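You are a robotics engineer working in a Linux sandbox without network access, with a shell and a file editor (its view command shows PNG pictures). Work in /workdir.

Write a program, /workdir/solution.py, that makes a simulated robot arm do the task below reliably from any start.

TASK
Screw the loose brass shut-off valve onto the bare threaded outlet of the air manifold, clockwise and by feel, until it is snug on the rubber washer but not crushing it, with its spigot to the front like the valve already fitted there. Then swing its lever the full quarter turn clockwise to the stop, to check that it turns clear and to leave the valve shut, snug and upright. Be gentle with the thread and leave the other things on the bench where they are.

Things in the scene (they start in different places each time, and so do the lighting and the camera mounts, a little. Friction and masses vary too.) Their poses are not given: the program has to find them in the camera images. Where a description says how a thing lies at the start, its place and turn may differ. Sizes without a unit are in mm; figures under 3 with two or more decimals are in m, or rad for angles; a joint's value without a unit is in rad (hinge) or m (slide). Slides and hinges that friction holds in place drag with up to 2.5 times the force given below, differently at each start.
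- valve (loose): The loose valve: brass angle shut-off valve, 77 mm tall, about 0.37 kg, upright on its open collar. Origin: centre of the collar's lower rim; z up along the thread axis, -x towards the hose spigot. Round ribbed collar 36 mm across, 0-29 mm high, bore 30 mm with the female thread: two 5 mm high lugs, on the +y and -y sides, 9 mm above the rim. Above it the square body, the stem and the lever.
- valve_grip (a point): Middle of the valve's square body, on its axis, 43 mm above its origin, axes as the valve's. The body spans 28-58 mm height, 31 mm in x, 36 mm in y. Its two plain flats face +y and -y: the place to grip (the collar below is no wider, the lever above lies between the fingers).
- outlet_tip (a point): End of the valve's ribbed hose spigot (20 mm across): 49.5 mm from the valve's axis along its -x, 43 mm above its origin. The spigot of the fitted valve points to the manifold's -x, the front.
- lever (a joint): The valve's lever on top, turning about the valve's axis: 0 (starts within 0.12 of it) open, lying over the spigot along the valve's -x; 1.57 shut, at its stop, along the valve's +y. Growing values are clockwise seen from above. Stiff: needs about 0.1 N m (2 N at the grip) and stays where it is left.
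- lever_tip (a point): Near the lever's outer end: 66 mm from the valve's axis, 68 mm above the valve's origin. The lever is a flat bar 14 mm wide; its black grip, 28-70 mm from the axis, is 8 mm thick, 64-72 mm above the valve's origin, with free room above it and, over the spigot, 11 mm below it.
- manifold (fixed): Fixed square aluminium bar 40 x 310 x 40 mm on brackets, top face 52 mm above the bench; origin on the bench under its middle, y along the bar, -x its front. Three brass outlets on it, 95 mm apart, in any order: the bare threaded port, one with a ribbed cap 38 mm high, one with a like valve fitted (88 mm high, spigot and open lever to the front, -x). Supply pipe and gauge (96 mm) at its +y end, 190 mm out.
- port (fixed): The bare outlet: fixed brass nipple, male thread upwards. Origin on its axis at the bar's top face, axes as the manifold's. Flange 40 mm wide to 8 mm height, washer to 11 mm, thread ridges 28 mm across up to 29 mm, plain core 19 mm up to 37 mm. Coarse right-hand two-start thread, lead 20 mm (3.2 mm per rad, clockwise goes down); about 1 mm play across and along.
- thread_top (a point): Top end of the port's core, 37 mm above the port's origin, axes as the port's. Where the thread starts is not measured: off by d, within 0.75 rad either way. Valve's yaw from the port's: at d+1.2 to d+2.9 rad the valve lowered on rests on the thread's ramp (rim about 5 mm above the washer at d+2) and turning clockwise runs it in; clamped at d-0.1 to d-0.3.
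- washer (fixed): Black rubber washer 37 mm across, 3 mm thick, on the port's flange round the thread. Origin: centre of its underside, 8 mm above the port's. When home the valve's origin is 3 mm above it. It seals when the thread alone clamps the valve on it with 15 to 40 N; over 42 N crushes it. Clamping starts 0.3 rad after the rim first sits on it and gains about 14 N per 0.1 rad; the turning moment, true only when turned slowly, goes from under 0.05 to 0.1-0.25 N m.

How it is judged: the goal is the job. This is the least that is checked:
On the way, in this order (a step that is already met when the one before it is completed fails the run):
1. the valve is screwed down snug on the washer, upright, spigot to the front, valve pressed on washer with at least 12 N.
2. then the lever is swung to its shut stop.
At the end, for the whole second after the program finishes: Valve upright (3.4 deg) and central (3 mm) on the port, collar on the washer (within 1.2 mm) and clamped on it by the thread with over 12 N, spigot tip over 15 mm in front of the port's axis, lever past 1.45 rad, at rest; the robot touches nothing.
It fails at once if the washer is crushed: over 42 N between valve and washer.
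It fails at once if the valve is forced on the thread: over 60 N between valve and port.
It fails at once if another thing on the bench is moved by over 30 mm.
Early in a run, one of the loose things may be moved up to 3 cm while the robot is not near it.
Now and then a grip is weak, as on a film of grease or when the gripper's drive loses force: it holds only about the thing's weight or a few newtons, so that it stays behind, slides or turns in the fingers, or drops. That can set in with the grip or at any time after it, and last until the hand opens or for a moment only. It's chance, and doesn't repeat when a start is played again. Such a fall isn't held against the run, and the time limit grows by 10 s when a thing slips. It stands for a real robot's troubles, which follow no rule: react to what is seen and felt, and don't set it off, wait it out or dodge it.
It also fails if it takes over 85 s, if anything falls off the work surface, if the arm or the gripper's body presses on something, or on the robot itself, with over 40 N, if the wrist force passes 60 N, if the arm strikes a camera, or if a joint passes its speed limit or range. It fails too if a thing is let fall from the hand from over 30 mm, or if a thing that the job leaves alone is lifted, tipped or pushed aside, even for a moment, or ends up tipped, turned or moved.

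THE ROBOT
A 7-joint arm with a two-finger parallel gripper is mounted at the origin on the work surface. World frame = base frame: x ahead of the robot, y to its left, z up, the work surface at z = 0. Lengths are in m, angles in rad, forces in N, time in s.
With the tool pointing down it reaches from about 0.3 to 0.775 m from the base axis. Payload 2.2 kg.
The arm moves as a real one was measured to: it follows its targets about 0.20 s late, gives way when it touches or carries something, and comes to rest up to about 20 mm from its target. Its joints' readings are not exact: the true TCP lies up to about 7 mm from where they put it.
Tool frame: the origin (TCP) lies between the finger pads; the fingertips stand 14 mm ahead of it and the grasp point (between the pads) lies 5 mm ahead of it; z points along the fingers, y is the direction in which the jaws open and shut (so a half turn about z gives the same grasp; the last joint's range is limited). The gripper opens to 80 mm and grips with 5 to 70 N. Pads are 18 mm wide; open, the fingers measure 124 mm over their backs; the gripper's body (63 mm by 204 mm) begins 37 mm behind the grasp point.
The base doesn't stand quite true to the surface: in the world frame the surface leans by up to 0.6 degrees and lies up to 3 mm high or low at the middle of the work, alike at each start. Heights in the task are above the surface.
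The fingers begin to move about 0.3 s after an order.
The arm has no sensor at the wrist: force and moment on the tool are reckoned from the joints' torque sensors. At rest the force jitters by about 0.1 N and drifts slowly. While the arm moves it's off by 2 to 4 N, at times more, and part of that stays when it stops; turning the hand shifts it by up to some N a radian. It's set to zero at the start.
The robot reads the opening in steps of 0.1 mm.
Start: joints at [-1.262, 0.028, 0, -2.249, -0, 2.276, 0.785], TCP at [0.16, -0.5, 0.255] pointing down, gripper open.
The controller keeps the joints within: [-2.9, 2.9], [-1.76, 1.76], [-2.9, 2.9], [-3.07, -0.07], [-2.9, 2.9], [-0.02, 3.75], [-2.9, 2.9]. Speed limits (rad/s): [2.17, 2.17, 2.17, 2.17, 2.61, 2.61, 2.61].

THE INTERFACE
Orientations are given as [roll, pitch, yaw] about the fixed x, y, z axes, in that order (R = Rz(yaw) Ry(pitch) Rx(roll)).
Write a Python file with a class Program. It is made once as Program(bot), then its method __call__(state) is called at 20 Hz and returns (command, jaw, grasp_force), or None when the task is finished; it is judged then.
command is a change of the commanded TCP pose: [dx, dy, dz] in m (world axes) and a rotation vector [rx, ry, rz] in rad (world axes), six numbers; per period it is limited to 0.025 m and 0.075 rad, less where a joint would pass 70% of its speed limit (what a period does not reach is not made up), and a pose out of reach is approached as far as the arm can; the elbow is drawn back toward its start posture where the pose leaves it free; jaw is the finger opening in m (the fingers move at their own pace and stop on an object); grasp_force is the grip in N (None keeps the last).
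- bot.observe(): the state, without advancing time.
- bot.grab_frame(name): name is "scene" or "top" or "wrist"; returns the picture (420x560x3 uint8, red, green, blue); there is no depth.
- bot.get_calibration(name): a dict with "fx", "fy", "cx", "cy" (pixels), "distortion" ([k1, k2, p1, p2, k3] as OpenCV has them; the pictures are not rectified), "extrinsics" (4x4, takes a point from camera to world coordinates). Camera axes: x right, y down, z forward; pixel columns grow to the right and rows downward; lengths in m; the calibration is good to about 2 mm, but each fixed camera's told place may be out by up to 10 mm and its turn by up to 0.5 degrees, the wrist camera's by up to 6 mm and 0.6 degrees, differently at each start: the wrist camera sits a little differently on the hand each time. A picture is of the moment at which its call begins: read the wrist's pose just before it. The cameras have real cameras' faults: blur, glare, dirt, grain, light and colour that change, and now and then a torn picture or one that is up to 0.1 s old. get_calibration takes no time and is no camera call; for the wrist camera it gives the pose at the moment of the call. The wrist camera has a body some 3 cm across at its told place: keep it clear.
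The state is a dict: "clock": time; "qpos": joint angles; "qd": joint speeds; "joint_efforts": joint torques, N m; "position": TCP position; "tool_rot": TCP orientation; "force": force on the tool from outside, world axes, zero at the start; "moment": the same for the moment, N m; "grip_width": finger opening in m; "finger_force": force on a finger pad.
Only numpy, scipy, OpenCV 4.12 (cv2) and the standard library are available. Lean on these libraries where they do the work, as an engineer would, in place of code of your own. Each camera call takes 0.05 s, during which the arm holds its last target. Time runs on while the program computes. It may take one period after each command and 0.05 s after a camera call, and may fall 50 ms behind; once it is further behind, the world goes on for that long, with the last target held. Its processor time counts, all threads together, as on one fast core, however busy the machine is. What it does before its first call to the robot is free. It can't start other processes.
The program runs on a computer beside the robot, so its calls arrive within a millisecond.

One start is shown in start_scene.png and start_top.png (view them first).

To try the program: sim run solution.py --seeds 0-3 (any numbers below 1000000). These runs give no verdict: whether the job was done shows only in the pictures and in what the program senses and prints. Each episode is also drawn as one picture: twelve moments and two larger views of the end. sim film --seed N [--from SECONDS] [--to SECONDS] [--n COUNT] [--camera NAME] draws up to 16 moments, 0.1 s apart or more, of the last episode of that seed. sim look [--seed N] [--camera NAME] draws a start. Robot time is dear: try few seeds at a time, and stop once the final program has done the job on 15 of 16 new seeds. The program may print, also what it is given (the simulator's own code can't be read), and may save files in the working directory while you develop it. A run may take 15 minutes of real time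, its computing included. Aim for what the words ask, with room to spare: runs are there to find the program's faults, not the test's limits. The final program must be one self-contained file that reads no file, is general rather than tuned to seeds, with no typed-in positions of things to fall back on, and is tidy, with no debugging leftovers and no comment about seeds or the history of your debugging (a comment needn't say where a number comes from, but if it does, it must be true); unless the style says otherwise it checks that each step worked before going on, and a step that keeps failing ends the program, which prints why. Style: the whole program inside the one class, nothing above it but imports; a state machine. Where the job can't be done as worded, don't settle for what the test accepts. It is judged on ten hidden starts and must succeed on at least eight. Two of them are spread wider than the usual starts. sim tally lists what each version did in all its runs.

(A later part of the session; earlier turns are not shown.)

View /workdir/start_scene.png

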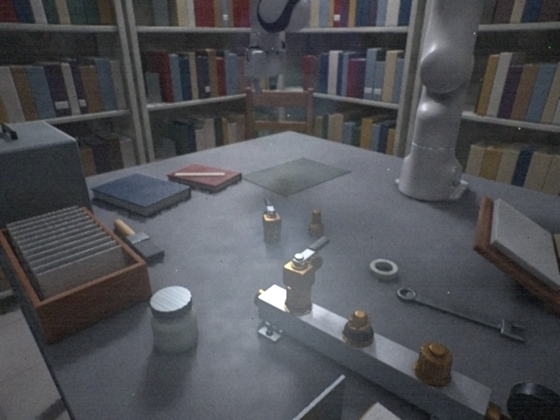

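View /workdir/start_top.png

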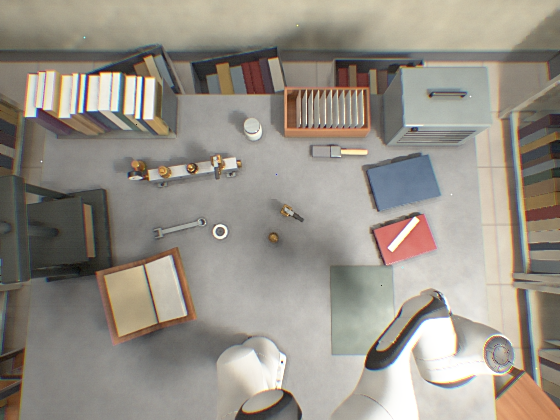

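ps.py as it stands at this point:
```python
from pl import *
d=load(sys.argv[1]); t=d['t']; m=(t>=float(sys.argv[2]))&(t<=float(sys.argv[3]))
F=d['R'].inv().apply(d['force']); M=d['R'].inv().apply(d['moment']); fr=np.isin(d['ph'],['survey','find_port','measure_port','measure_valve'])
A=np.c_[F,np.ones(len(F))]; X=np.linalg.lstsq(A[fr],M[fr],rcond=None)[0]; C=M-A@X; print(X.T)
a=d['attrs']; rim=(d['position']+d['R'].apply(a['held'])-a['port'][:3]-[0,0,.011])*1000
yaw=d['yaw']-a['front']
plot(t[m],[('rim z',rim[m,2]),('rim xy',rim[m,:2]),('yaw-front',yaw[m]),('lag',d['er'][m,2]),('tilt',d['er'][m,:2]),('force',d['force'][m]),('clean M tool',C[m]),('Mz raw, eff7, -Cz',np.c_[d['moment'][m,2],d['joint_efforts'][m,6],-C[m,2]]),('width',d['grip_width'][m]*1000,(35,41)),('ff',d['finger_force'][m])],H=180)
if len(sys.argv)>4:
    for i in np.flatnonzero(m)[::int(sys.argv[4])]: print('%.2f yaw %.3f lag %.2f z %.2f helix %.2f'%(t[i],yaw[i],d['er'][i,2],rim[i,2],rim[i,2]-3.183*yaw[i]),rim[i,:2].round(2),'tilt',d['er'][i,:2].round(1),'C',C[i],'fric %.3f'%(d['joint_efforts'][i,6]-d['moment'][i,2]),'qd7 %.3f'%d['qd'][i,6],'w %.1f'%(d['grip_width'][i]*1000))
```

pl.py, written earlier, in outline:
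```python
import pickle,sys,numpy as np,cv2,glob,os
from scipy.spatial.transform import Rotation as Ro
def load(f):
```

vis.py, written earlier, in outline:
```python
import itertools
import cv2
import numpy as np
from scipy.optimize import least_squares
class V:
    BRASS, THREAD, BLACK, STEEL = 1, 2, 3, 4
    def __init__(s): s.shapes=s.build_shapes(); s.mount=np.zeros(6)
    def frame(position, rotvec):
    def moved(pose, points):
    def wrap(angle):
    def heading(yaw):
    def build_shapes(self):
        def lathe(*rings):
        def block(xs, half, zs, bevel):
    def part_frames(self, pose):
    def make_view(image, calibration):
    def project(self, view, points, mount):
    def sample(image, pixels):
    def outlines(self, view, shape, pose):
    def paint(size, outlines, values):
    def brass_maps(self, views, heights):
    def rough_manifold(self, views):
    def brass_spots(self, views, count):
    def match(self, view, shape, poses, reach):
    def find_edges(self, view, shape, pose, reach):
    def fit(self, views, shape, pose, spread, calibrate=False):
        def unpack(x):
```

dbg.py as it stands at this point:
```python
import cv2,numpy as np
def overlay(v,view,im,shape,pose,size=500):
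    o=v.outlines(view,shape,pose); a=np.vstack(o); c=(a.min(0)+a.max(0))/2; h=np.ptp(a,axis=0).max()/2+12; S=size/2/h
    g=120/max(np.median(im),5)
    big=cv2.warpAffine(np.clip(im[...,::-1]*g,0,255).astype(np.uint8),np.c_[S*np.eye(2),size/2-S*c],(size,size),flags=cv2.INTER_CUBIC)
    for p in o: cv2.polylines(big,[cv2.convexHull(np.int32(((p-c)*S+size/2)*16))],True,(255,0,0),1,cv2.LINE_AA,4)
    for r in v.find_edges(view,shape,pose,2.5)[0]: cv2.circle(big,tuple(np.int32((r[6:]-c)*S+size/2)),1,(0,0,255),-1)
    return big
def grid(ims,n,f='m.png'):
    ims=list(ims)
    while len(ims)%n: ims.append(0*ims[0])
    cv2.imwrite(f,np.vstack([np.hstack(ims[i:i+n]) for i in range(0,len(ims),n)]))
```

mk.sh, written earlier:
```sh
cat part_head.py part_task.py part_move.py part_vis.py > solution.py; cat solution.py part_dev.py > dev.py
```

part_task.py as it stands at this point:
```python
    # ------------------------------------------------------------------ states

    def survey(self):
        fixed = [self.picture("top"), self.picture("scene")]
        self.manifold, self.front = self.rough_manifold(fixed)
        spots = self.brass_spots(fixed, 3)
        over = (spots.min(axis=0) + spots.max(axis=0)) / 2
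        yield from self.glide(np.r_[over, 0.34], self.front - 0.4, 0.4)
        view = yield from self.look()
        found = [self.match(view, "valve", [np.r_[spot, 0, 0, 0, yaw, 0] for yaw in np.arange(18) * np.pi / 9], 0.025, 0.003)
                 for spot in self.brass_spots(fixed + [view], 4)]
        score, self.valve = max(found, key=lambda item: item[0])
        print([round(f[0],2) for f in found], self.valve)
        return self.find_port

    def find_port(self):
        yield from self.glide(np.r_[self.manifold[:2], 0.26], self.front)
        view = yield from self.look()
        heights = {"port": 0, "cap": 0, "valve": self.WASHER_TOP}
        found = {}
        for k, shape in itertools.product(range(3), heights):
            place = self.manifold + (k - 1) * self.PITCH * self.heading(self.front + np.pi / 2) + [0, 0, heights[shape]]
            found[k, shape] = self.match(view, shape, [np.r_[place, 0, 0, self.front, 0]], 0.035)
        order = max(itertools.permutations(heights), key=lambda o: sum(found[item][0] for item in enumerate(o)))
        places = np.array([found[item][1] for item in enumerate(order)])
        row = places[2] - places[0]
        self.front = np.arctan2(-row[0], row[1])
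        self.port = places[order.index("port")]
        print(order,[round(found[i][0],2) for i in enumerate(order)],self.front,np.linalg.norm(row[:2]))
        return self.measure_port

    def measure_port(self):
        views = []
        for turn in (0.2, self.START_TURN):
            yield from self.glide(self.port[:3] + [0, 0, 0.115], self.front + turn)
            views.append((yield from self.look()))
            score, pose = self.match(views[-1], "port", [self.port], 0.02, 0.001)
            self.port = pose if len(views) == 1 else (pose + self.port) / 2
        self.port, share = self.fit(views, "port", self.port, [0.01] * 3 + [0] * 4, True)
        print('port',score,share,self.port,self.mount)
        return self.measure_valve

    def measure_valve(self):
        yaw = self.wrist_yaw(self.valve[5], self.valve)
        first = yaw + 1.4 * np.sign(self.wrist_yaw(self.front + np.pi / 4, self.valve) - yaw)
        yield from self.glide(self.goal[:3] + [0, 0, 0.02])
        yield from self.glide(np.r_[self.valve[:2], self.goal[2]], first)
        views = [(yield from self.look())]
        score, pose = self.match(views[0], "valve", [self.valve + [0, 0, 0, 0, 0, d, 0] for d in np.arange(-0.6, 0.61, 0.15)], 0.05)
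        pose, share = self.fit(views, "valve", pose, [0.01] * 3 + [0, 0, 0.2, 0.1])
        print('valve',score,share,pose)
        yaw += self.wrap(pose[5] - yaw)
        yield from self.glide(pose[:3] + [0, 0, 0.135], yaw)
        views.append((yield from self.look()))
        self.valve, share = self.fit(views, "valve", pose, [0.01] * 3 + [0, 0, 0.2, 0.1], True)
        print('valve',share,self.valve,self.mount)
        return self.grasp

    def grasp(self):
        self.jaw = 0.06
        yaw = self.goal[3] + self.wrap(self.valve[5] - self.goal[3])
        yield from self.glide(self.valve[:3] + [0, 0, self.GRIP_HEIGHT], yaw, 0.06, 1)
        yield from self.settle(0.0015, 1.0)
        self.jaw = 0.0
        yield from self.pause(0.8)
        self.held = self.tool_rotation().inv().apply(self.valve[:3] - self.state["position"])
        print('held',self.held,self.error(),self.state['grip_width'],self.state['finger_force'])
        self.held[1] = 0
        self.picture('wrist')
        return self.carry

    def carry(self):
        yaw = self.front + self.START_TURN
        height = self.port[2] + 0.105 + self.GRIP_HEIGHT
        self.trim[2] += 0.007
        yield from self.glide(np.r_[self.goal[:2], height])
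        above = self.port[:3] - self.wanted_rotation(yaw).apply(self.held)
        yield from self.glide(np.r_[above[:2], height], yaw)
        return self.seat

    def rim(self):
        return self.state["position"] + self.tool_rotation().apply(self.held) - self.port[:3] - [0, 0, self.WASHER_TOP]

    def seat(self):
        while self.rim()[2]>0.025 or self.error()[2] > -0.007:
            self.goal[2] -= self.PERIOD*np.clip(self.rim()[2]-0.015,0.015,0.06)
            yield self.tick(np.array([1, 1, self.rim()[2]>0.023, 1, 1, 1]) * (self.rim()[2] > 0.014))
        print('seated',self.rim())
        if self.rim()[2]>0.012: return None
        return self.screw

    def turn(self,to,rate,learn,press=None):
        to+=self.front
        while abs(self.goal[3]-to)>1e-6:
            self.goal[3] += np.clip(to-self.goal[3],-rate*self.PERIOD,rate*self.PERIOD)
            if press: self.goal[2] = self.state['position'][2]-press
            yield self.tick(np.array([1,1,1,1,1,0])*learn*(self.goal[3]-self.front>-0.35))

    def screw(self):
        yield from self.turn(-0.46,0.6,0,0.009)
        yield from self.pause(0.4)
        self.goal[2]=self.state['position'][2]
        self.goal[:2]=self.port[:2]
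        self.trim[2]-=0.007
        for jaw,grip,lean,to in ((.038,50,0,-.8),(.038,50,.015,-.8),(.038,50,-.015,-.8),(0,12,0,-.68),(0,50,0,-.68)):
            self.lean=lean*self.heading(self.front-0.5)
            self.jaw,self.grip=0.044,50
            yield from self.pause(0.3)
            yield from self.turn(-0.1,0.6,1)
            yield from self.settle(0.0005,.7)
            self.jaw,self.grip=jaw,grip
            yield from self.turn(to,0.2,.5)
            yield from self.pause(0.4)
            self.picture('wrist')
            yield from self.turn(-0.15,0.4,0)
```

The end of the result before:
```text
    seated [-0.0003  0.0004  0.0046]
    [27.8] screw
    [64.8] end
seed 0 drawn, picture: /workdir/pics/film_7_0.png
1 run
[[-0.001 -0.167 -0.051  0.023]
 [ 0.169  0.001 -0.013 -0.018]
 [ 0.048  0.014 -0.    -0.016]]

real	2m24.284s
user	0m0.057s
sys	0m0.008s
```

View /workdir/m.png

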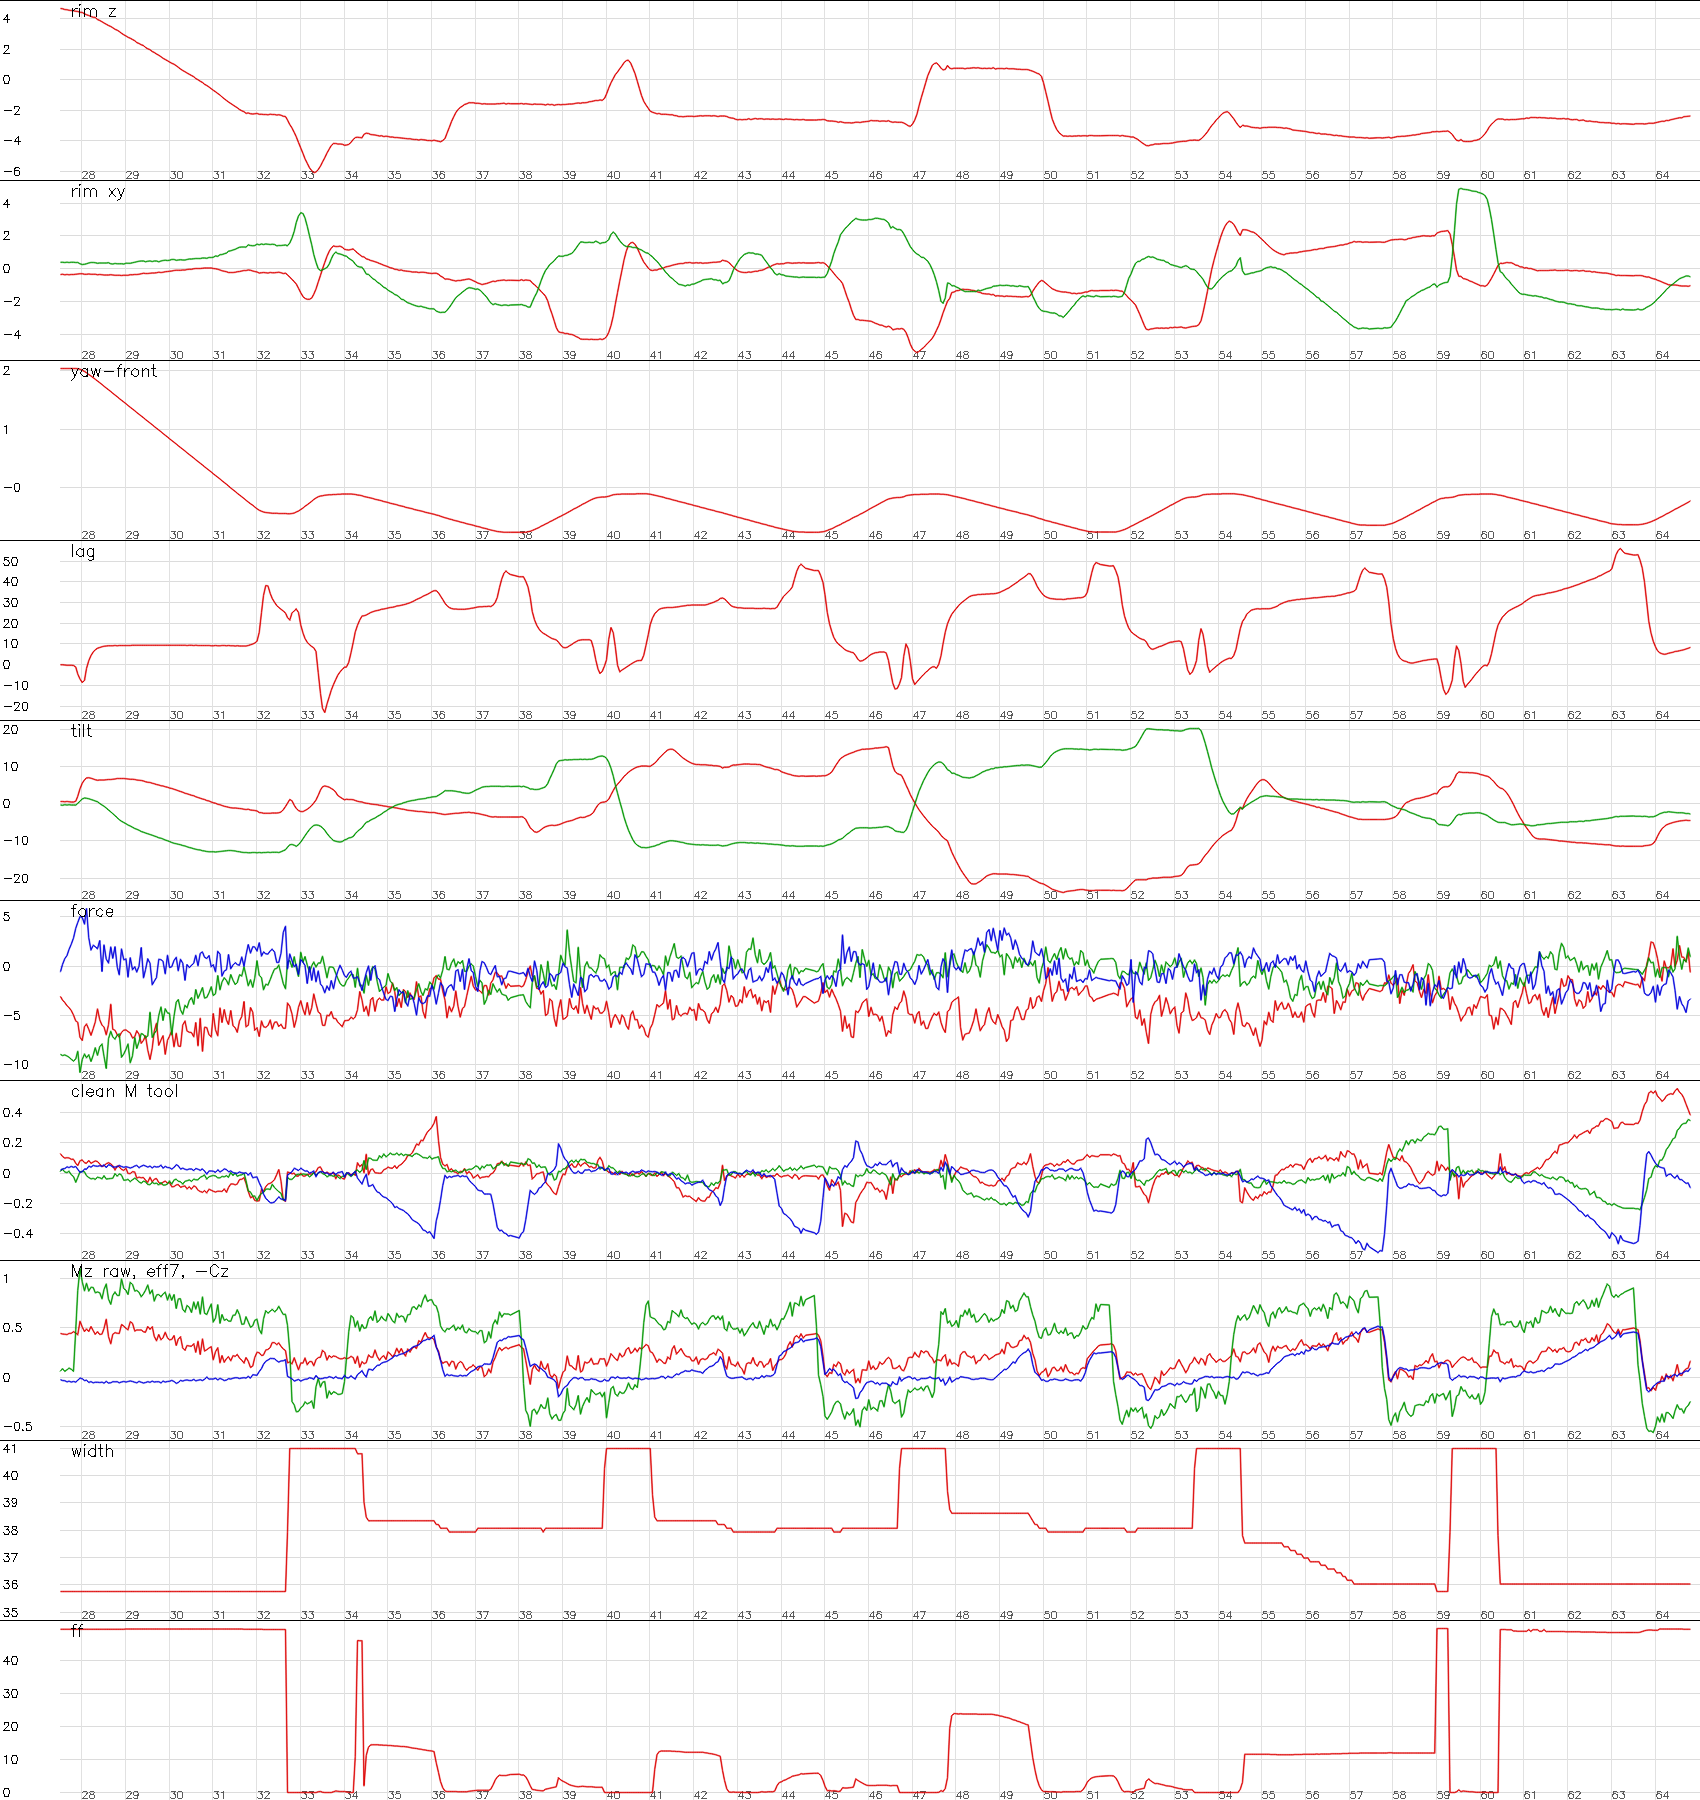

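```bash
cd /workdir; python3 ps.py 6 31 65 4 | awk '{print}' | sed 's/helix [-0-9.]* //; s/fric.*w /w /' | cut -c1-130 > /tmp/o; grep -v '^\[\|^ ' /tmp/o | awk '$3<-0.2' ; cat head_vis.py part_vis.py > vis.py; cat > t4.py <<'E'
from pl import *; from vis import V; from dbg import *
d=load('6'); v=V(); a=d['attrs']; v.mount=a['mount']; ims=[]
for st,cal,im,ph in d['shots']:
    if ph not in('screw','grasp'): continue
    w=v.make_view(im,cal); yaw=st['tool_rot'][2]
    p0=np.r_[a['port'][:3]+[0,0,.0085],0,0,yaw+(.1 if st['grip_width']>.037 else 0),.12] if ph=='screw' else a['valve']
    p,q=v.fit([w],'valve',p0,[.003,.003,.003,.03,.03,.1,.0]); print(st['clock'],yaw-a['front'],p[5]-a['front'],(p[:3]-a['port'][:3])*1000,p[3:5],q)
    ims.append(overlay(v,w,im,'valve',p,600))
grid(ims,3)
E
python3 t4.py
```

View /workdir/m.png

```text
31.80 yaw -0.236 lag 9.41 z -2.16 [-0.06  1.46] tilt [ -1.4 -13.1] C [-0.118 -0.116 -0.01 ] w 35.8
32.00 yaw -0.354 lag 11.51 z -2.19 [-0.17  1.51] tilt [ -1.9 -13.1] C [-0.183 -0.178 -0.024] w 35.8
32.20 yaw -0.417 lag 38.37 z -2.25 [-0.23  1.53] tilt [ -2.5 -13. ] C [-0.088 -0.105 -0.164] w 35.8
32.40 yaw -0.430 lag 30.33 z -2.26 [-0.23  1.49] tilt [ -2.4 -13. ] C [-0.04  -0.093 -0.189] w 35.8
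32.60 yaw -0.434 lag 26.08 z -2.38 [-0.26  1.45] tilt [ -1.5 -12.5] C [-0.176 -0.175 -0.171] w 35.8
32.80 yaw -0.435 lag 25.13 z -3.15 [-0.61  1.89] tilt [  0.9 -10.8] C [-0.002 -0.038  0.012] w 43.1
33.00 yaw -0.366 lag 19.38 z -4.46 [-1.44  3.44] tilt [ -2.  -10.2] C [ 0.002 -0.008  0.035] w 43.9
33.20 yaw -0.255 lag 9.75 z -5.75 [-1.83  2.02] tilt [-0.9 -6.8] C [-0.004 -0.021  0.003] w 44.1
34.80 yaw -0.208 lag 26.63 z -3.66 [ 0.35 -0.88] tilt [-0.3 -3. ] C [ 0.002  0.117 -0.128] w 38.4
35.00 yaw -0.248 lag 27.50 z -3.70 [ 0.15 -1.29] tilt [-0.7 -1.5] C [ 0.042  0.121 -0.17 ] w 38.4
35.20 yaw -0.287 lag 28.45 z -3.76 [-0.02 -1.59] tilt [-1.1 -0.3] C [ 0.033  0.134 -0.22 ] w 38.4
35.40 yaw -0.326 lag 29.40 z -3.83 [-0.12 -1.96] tilt [-1.5  0.5] C [ 0.091  0.125 -0.256] w 38.4
35.60 yaw -0.364 lag 31.04 z -3.89 [-0.17 -2.2 ] tilt [-1.8  1.1] C [ 0.162  0.128 -0.315] w 38.4
35.80 yaw -0.402 lag 33.20 z -3.91 [-0.2 -2.3] tilt [-2.1  1.4] C [ 0.217  0.106 -0.374] w 38.4
36.00 yaw -0.440 lag 35.36 z -3.98 [-0.27 -2.41] tilt [-2.3  1.9] C [ 0.305  0.096 -0.406] w 38.4
36.20 yaw -0.482 lag 33.34 z -4.05 [-0.41 -2.64] tilt [-2.6  2.7] C [ 0.107  0.063 -0.178] w 38.1
36.40 yaw -0.527 lag 27.80 z -3.10 [-0.62 -2.33] tilt [-2.7  3.5] C [ 0.021  0.016 -0.019] w 37.9
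36.60 yaw -0.568 lag 26.94 z -1.93 [-0.7  -1.62] tilt [-2.4  3.3] C [-0.002  0.01  -0.013] w 37.9
36.80 yaw -0.608 lag 27.06 z -1.55 [-0.62 -1.19] tilt [-2.2  2.9] C [-0.001  0.021 -0.019] w 37.9
37.00 yaw -0.647 lag 27.74 z -1.52 [-0.77 -1.22] tilt [-2.4  3.7] C [-0.02   0.049 -0.087] w 37.9
37.20 yaw -0.687 lag 28.22 z -1.55 [-0.9  -1.56] tilt [-2.9  4.7] C [-0.024  0.037 -0.136] w 38.1
37.40 yaw -0.726 lag 28.84 z -1.56 [-0.74 -2.15] tilt [-3.5  4.8] C [ 0.003  0.032 -0.201] w 38.1
37.60 yaw -0.751 lag 41.49 z -1.54 [-0.67 -2.22] tilt [-3.5  4.7] C [ 0.081  0.078 -0.376] w 38.1
37.80 yaw -0.756 lag 43.74 z -1.54 [-0.68 -2.18] tilt [-3.5  4.7] C [ 0.054  0.075 -0.411] w 38.1
38.15 yaw -0.755 lag 40.42 z -1.54 [-0.67 -2.23] tilt [-4.2  4.6] C [ 0.076  0.061 -0.306] w 38.1
38.35 yaw -0.708 lag 21.92 z -1.57 [-0.96 -1.7 ] tilt [-7.4  3.9] C [-0.022  0.069 -0.137] w 38.1
38.55 yaw -0.635 lag 15.36 z -1.59 [-1.49 -0.37] tilt [-6.4  4.4] C [ 0.009  0.043 -0.07 ] w 37.9
38.75 yaw -0.557 lag 12.84 z -1.60 [-2.73  0.39] tilt [-5.7  8.1] C [-0.112 -0.002  0.013] w 38.1
38.95 yaw -0.481 lag 9.51 z -1.61 [-3.86  0.79] tilt [-5.4 11.7] C [-0.042  0.011  0.167] w 38.1
39.15 yaw -0.401 lag 9.27 z -1.57 [-3.96  0.9 ] tilt [-4.5 11.9] C [0.048 0.076 0.043] w 38.1
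39.35 yaw -0.318 lag 11.81 z -1.50 [-4.17  1.47] tilt [-3.7 12. ] C [0.069 0.073 0.015] w 38.1
39.55 yaw -0.238 lag 12.26 z -1.46 [-4.27  1.62] tilt [-3.3 12. ] C [0.062 0.073 0.024] w 38.1
41.55 yaw -0.207 lag 27.88 z -2.32 [ 0.27 -0.68] tilt [14.4 -9.9] C [-0.054  0.002 -0.017] w 38.4
41.75 yaw -0.246 lag 28.54 z -2.40 [ 0.34 -0.99] tilt [ 12.4 -10.3] C [-0.155 -0.029 -0.057] w 38.4
41.95 yaw -0.286 lag 29.00 z -2.37 [ 0.38 -0.93] tilt [ 11.  -10.8] C [-0.164 -0.058 -0.076] w 38.4
42.15 yaw -0.326 lag 29.05 z -2.33 [ 0.39 -0.74] tilt [ 10.6 -11. ] C [-0.178 -0.058 -0.057] w 38.4
42.35 yaw -0.365 lag 29.57 z -2.34 [ 0.39 -0.6 ] tilt [ 10.4 -11. ] C [-0.157 -0.088 -0.108] w 38.4
42.55 yaw -0.404 lag 31.32 z -2.39 [ 0.43 -0.7 ] tilt [ 10.2 -11. ] C [-0.099 -0.065 -0.16 ] w 38.2
42.75 yaw -0.444 lag 30.90 z -2.39 [ 0.48 -0.8 ] tilt [  9.9 -11.1] C [-0.02   0.027 -0.015] w 38.1
42.95 yaw -0.487 lag 27.87 z -2.56 [-0.01  0.19] tilt [ 10.5 -10.5] C [-0.03   0.012  0.004] w 37.9
43.15 yaw -0.528 lag 27.44 z -2.58 [-0.21  0.88] tilt [ 10.8 -10.3] C [-0.023  0.007  0.009] w 37.9
43.35 yaw -0.568 lag 27.41 z -2.55 [-0.16  0.98] tilt [ 10.7 -10.5] C [0.01  0.007 0.024] w 37.9
43.55 yaw -0.608 lag 27.36 z -2.53 [-0.07  0.84] tilt [ 10.4 -10.6] C [-0.034  0.018 -0.018] w 37.9
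43.75 yaw -0.648 lag 27.24 z -2.57 [0.16 0.09] tilt [  9.7 -10.7] C [-0.022  0.019 -0.013] w 37.9
43.95 yaw -0.685 lag 29.85 z -2.56 [ 0.32 -0.28] tilt [  9.  -10.9] C [-0.017  0.051 -0.217] w 38.1
44.15 yaw -0.720 lag 35.29 z -2.57 [ 0.38 -0.43] tilt [  8.1 -11.2] C [-0.011  0.027 -0.287] w 38.1
44.35 yaw -0.747 lag 45.31 z -2.58 [ 0.38 -0.48] tilt [  7.5 -11.3] C [-0.013  0.022 -0.355] w 38.1
44.55 yaw -0.753 lag 46.73 z -2.61 [ 0.37 -0.5 ] tilt [  7.5 -11.3] C [-0.015  0.04  -0.375] w 38.1
44.90 yaw -0.752 lag 43.14 z -2.60 [ 0.38 -0.51] tilt [  7.6 -11.2] C [-0.012  0.046 -0.316] w 38.1
45.10 yaw -0.710 lag 19.91 z -2.68 [0.05 0.11] tilt [  8.1 -10.8] C [-0.11   0.045 -0.09 ] w 38.1
45.30 yaw -0.640 lag 10.14 z -2.77 [-0.57  1.64] tilt [11.4 -9.6] C [-0.055  0.017 -0.022] w 37.9
45.50 yaw -0.563 lag 6.91 z -2.80 [-1.68  2.59] tilt [13.2 -8.1] C [-0.27  -0.069  0.043] w 38.1
45.70 yaw -0.485 lag 4.48 z -2.77 [-3.07  3.08] tilt [14.2 -6.5] C [-0.191 -0.008  0.214] w 38.1
45.90 yaw -0.407 lag 2.67 z -2.74 [-3.14  2.99] tilt [14.7 -6.3] C [-0.094 -0.003  0.083] w 38.1
46.10 yaw -0.324 lag 5.60 z -2.67 [-3.24  3.04] tilt [14.9 -6.4] C [-0.083  0.023  0.044] w 38.1
46.30 yaw -0.244 lag 6.30 z -2.68 [-3.42  3.04] tilt [15.2 -6.2] C [-0.111  0.005  0.059] w 38.1
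48.30 yaw -0.202 lag 32.96 z 0.78 [-1.26 -1.36] tilt [-20.9   7. ] C [ 0.012 -0.134  0.008] w 38.6
48.50 yaw -0.241 lag 34.02 z 0.81 [-1.4  -1.29] tilt [-21.    7.9] C [-0.036 -0.151  0.015] w 38.6
48.70 yaw -0.281 lag 34.25 z 0.76 [-1.52 -1.18] tilt [-19.3   9.1] C [-0.076 -0.166  0.015] w 38.6
48.90 yaw -0.320 lag 34.57 z 0.73 [-1.64 -1.02] tilt [-18.7   9.8] C [-0.077 -0.176  0.003] w 38.6
49.10 yaw -0.359 lag 36.14 z 0.74 [-1.67 -1.  ] tilt [-18.8  10. ] C [-0.05  -0.199 -0.081] w 38.6
49.30 yaw -0.396 lag 38.62 z 0.74 [-1.66 -1.01] tilt [-18.9  10.2] C [ 0.037 -0.203 -0.156] w 38.6
49.50 yaw -0.433 lag 41.63 z 0.70 [-1.69 -1.05] tilt [-19.2  10.5] C [ 0.059 -0.21  -0.235] w 38.6
49.70 yaw -0.471 lag 44.07 z 0.64 [-1.61 -1.31] tilt [-19.9  10.5] C [ 0.131 -0.134 -0.249] w 38.5
49.90 yaw -0.519 lag 36.41 z 0.40 [-0.78 -2.4 ] tilt [-21.1   9.9] C [-0.063 -0.059 -0.011] w 38.1
50.10 yaw -0.562 lag 32.44 z -1.39 [-0.97 -2.61] tilt [-22.2  11.9] C [ 0.059 -0.02   0.037] w 37.9
50.30 yaw -0.603 lag 31.80 z -3.23 [-1.31 -2.74] tilt [-23.3  14.2] C [ 0.063 -0.031  0.02 ] w 37.9
50.50 yaw -0.643 lag 31.81 z -3.67 [-1.4  -2.81] tilt [-23.5  14.8] C [ 0.074 -0.049  0.016] w 37.9
50.70 yaw -0.683 lag 32.22 z -3.66 [-1.47 -2.19] tilt [-23.2  14.8] C [ 0.062 -0.035  0.025] w 37.9
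50.90 yaw -0.722 lag 32.75 z -3.65 [-1.44 -1.64] tilt [-22.9  14.7] C [ 0.092 -0.036  0.005] w 37.9
51.10 yaw -0.748 lag 44.52 z -3.64 [-1.31 -1.66] tilt [-23.2  14.6] C [ 0.117 -0.078 -0.213] w 38.1
51.30 yaw -0.751 lag 48.58 z -3.65 [-1.3  -1.68] tilt [-23.2  14.7] C [ 0.123 -0.07  -0.249] w 38.1
51.65 yaw -0.749 lag 45.53 z -3.64 [-1.29 -1.66] tilt [-23.2  14.6] C [ 0.124 -0.073 -0.204] w 38.1
51.85 yaw -0.706 lag 23.74 z -3.67 [-1.46 -1.41] tilt [-23.1  14.5] C [ 0.063 -0.032  0.009] w 38.1
52.05 yaw -0.635 lag 15.17 z -3.74 [-2.03  0.06] tilt [-20.8  15.2] C [0.073 0.011 0.014] w 37.9
52.25 yaw -0.557 lag 12.49 z -4.10 [-3.09  0.59] tilt [-20.3  18.4] C [-0.112 -0.061  0.085] w 38.1
52.45 yaw -0.482 lag 7.90 z -4.26 [-3.65  0.72] tilt [-20.   20.2] C [-0.131 -0.039  0.204] w 38.1
52.65 yaw -0.401 lag 8.90 z -4.19 [-3.59  0.57] tilt [-19.8  20. ] C [-0.021  0.025  0.12 ] w 38.1
52.85 yaw -0.319 lag 10.69 z -4.15 [-3.6  0.4] tilt [-19.6  19.9] C [-0.006  0.002  0.066] w 38.1
53.05 yaw -0.239 lag 11.53 z -4.07 [-3.55  0.17] tilt [-19.4  19.7] C [-0.011 -0.01   0.06 ] w 38.1
55.05 yaw -0.208 lag 27.18 z -3.11 [1.67 0.02] tilt [6.5 2.2] C [-0.12  -0.043 -0.037] w 37.5
55.25 yaw -0.247 lag 27.64 z -3.10 [1.17 0.1 ] tilt [4.2 2.1] C [-0.083 -0.056 -0.101] w 37.5
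55.45 yaw -0.285 lag 29.71 z -3.12 [ 0.91 -0.05] tilt [2.1 1.8] C [ 0.026 -0.064 -0.181] w 37.5
55.65 yaw -0.324 lag 31.08 z -3.21 [ 0.98 -0.44] tilt [1.1 1.4] C [ 0.059 -0.062 -0.233] w 37.3
55.85 yaw -0.363 lag 31.71 z -3.32 [ 1.04 -0.86] tilt [0.4 1.3] C [ 0.056 -0.046 -0.235] w 37.1
56.05 yaw -0.403 lag 32.17 z -3.40 [ 1.12 -1.25] tilt [-0.1  1.2] C [ 0.087 -0.027 -0.27 ] w 37.0
56.25 yaw -0.442 lag 32.52 z -3.50 [ 1.2  -1.72] tilt [-0.8  1.2] C [ 0.098 -0.036 -0.284] w 36.9
56.45 yaw -0.482 lag 32.94 z -3.54 [ 1.3  -2.11] tilt [-1.4  1.1] C [ 0.121 -0.047 -0.312] w 36.7
56.65 yaw -0.522 lag 33.24 z -3.63 [ 1.37 -2.56] tilt [-2.   1.1] C [ 0.088 -0.033 -0.343] w 36.6
56.85 yaw -0.561 lag 34.15 z -3.68 [ 1.47 -2.99] tilt [-2.8  1. ] C [ 0.118  0.005 -0.385] w 36.3
57.05 yaw -0.600 lag 35.29 z -3.73 [ 1.62 -3.41] tilt [-3.5  0.6] C [ 0.13  -0.006 -0.425] w 36.2
57.25 yaw -0.629 lag 43.31 z -3.77 [ 1.67 -3.62] tilt [-4.1  0.5] C [ 0.09  -0.035 -0.462] w 36.0
57.45 yaw -0.635 lag 44.80 z -3.81 [ 1.64 -3.64] tilt [-4.1  0.6] C [ 0.002 -0.027 -0.484] w 36.0
57.80 yaw -0.633 lag 41.56 z -3.78 [ 1.63 -3.58] tilt [-4.1  0.6] C [ 0.065 -0.006 -0.399] w 36.0
58.00 yaw -0.597 lag 12.79 z -3.76 [ 1.78 -3.34] tilt [-3.7 -0.6] C [ 0.106  0.098 -0.008] w 36.0
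58.20 yaw -0.528 lag 2.45 z -3.68 [ 1.82 -2.42] tilt [-1.  -1.4] C [ 0.118  0.149 -0.096] w 36.0
58.40 yaw -0.449 lag 1.04 z -3.63 [ 1.88 -1.72] tilt [ 0.9 -2.3] C [ 0.038  0.22  -0.075] w 36.0
58.60 yaw -0.368 lag 1.72 z -3.55 [ 1.98 -1.38] tilt [ 1.6 -3.2] C [-0.067  0.22  -0.097] w 36.0
58.80 yaw -0.287 lag 2.50 z -3.45 [ 2.02 -1.12] tilt [ 2.2 -3.8] C [ 0.015  0.265 -0.092] w 36.0
59.00 yaw -0.207 lag 2.92 z -3.38 [ 2.2  -1.09] tilt [ 2.8 -5.1] C [ 0.082  0.283 -0.136] w 35.8
61.00 yaw -0.225 lag 30.46 z -2.54 [ 0.07 -1.54] tilt [-5.5 -5.5] C [ 0.001 -0.01  -0.065] w 36.0
61.20 yaw -0.262 lag 33.07 z -2.45 [-0.   -1.64] tilt [-8.7 -5.8] C [ 0.02   0.01  -0.048] w 36.0
61.40 yaw -0.301 lag 34.09 z -2.46 [-0.08 -1.7 ] tilt [-9.4 -5.5] C [ 0.044 -0.009 -0.071] w 36.0
61.60 yaw -0.340 lag 34.86 z -2.48 [-0.07 -1.85] tilt [-9.5 -5.2] C [ 0.107 -0.034 -0.094] w 36.0
61.80 yaw -0.379 lag 36.00 z -2.53 [-0.08 -2.  ] tilt [-9.9 -5. ] C [ 0.189 -0.023 -0.134] w 36.0
62.00 yaw -0.418 lag 37.26 z -2.54 [-0.06 -2.1 ] tilt [-10.1  -4.9] C [ 0.203 -0.044 -0.173] w 36.0
62.20 yaw -0.456 lag 38.68 z -2.59 [-0.08 -2.21] tilt [-10.4  -4.7] C [ 0.235 -0.078 -0.226] w 36.0
62.40 yaw -0.495 lag 40.23 z -2.68 [-0.14 -2.29] tilt [-10.5  -4.5] C [ 0.277 -0.1   -0.284] w 36.0
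62.60 yaw -0.533 lag 41.79 z -2.73 [-0.17 -2.36] tilt [-10.7  -4.3] C [ 0.302 -0.117 -0.311] w 36.0
62.80 yaw -0.571 lag 43.85 z -2.78 [-0.24 -2.43] tilt [-10.8  -4. ] C [ 0.345 -0.183 -0.374] w 36.0
63.00 yaw -0.609 lag 46.43 z -2.82 [-0.31 -2.48] tilt [-11.   -3.6] C [ 0.344 -0.211 -0.391] w 36.0
63.20 yaw -0.624 lag 56.33 z -2.87 [-0.38 -2.48] tilt [-11.3  -3.3] C [ 0.334 -0.221 -0.41 ] w 36.0
63.55 yaw -0.627 lag 53.16 z -2.86 [-0.39 -2.48] tilt [-11.3  -3.3] C [ 0.332 -0.233 -0.458] w 36.0
63.75 yaw -0.610 lag 40.14 z -2.88 [-0.45 -2.42] tilt [-11.2  -3.3] C [ 0.455 -0.159 -0.009] w 36.0
63.95 yaw -0.558 lag 11.55 z -2.82 [-0.59 -2.07] tilt [-10.6  -3.4] C [0.533 0.026 0.092] w 36.0
64.15 yaw -0.485 lag 5.44 z -2.70 [-0.79 -1.54] tilt [-6.6 -2.4] C [0.478 0.089 0.039] w 36.0
64.35 yaw -0.404 lag 5.93 z -2.60 [-0.96 -1.  ] tilt [-5.1 -2.2] C [ 0.528  0.202 -0.003] w 36.0
64.55 yaw -0.323 lag 6.92 z -2.47 [-1.01 -0.59] tilt [-4.6 -2.3] C [ 0.537  0.301 -0.041] w 36.0
64.75 yaw -0.242 lag 8.14 z -2.37 [-1.04 -0.41] tilt [-4.4 -2.6] C [ 0.421  0.357 -0.063] w 36.0
21.05 0.21994601176932999 0.19978677572755044 [ -59.569 -370.209  -54.592] [-0.008  0.001] 0.7777777777777778
37.95 -0.7572810116970417 -0.7690445544859474 [-1.26   1.297  4.804] [-0.013 -0.017] 0.25961538461538464
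44.7 -0.754294943419691 -0.6634681073698772 [-1.69  -0.189 11.052] [0.031 0.034] 0.5048543689320388
51.45 -0.7519611154344716 -0.6434222038373514 [-1.625 -0.54  10.635] [0.025 0.035] 0.4567307692307692
57.6 -0.6359057705333155 -0.5790662833164957 [-1.541 -0.155 11.112] [0.031 0.03 ] 0.44680851063829785
63.45 -0.6267285761433865 -0.6254736589158147 [-0.82  -0.709 11.969] [0.03  0.029] 0.35609756097560974
```

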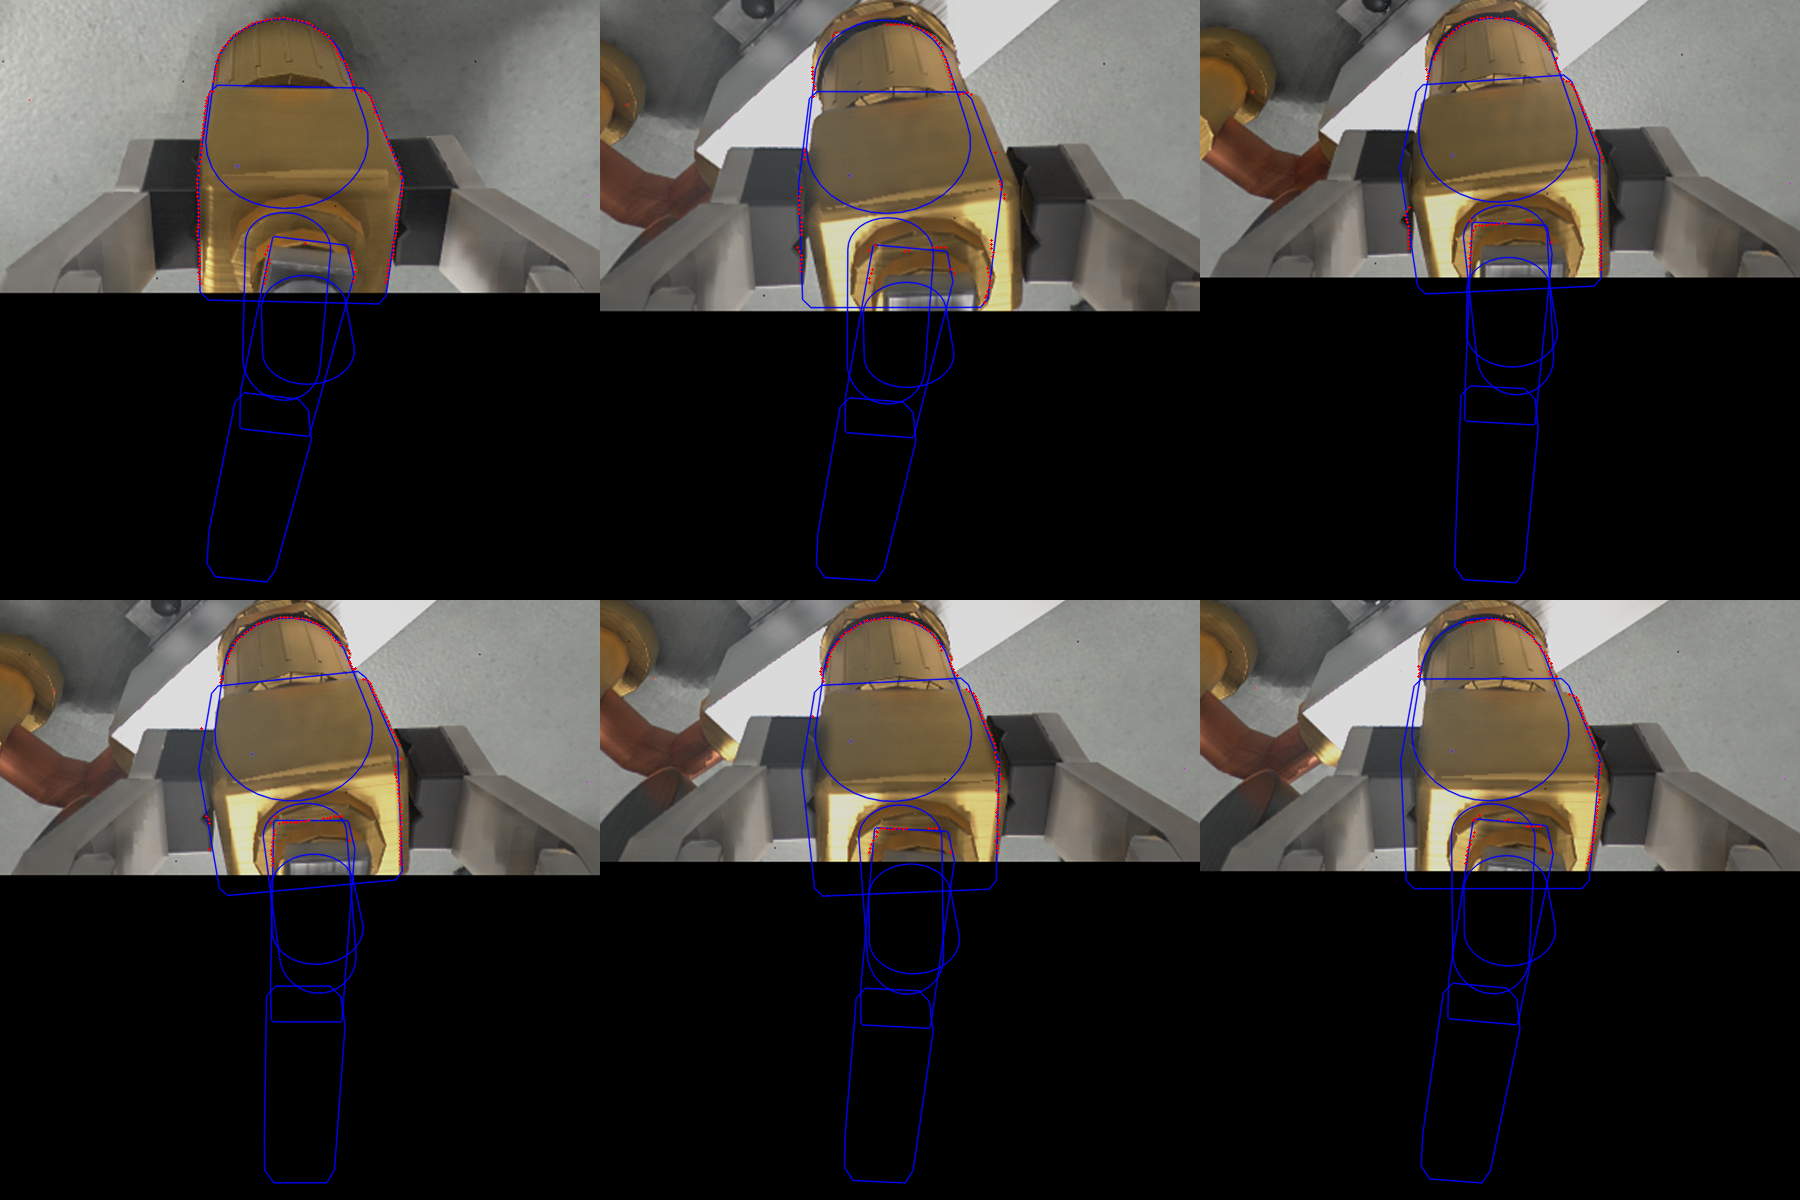

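```bash
cd /workdir; python3 - <<'E'
s=open('part_task.py').read()
a=s.index("    def turn(self")
s=s[:a]+'''    def turn(self,to,rate,press=None):
        to+=self.front
        while abs(self.goal[3]-to)>1e-6:
            self.goal[3] += np.clip(to-self.goal[3],-rate*self.PERIOD,rate*self.PERIOD)
            if press: self.goal[2] = self.state['position'][2]-press
            yield self.tick(0)

    def load(self,f,seconds,f0):
        for i in range(int(seconds*20)):
            e=self.state['force']-f0-[0,0,f]
            self.goal[:3]+=np.clip(e*0.00025,-0.0012,0.0012)
            yield self.tick(0)

    def screw(self):
        yield from self.turn(-0.3,0.6,0.009)
        yield from self.pause(0.8)
        f0=self.state['force'].copy(); print('f0',f0)
        for f in (18,-22):
            yield from self.load(f,2.5 if f>0 else 4,f0)
            for to in(-0.15,-0.33,-0.15,-0.3): yield from self.turn(to,0.15)
            yield from self.pause(0.5)
        yield from self.load(-42,2.5,f0)
        yield from self.load(0,4,f0)
        yield from self.turn(-0.68,0.15)
        yield from self.pause(0.8)
        f0=self.state['force'].copy(); print('f0',f0)
        yield from self.load(-48,5,f0)
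        yield from self.load(0,4.5,f0)
        for to in(-0.5,-0.72,-0.45): yield from self.turn(to,0.1)
'''
open('part_task.py','w').write(s)
E
sh mk.sh; time sim run dev.py --seeds 0 | tail -7; python3 ps.py 7 31 99
```

View /workdir/m.png

```text
    seated [-0.0003  0.0005  0.0045]
    [27.6] screw
    f0 [-6.6103 -1.2319  6.0952]
    f0 [-4.5877 -1.3516  3.9907]
    [74.7] end
seed 0 drawn, picture: /workdir/pics/film_8_0.png
1 run
[[-0.001 -0.167 -0.052  0.024]
 [ 0.169  0.001 -0.011 -0.02 ]
 [ 0.048  0.014 -0.001 -0.017]]

real	2m27.649s
user	0m0.023s
sys	0m0.022s
```

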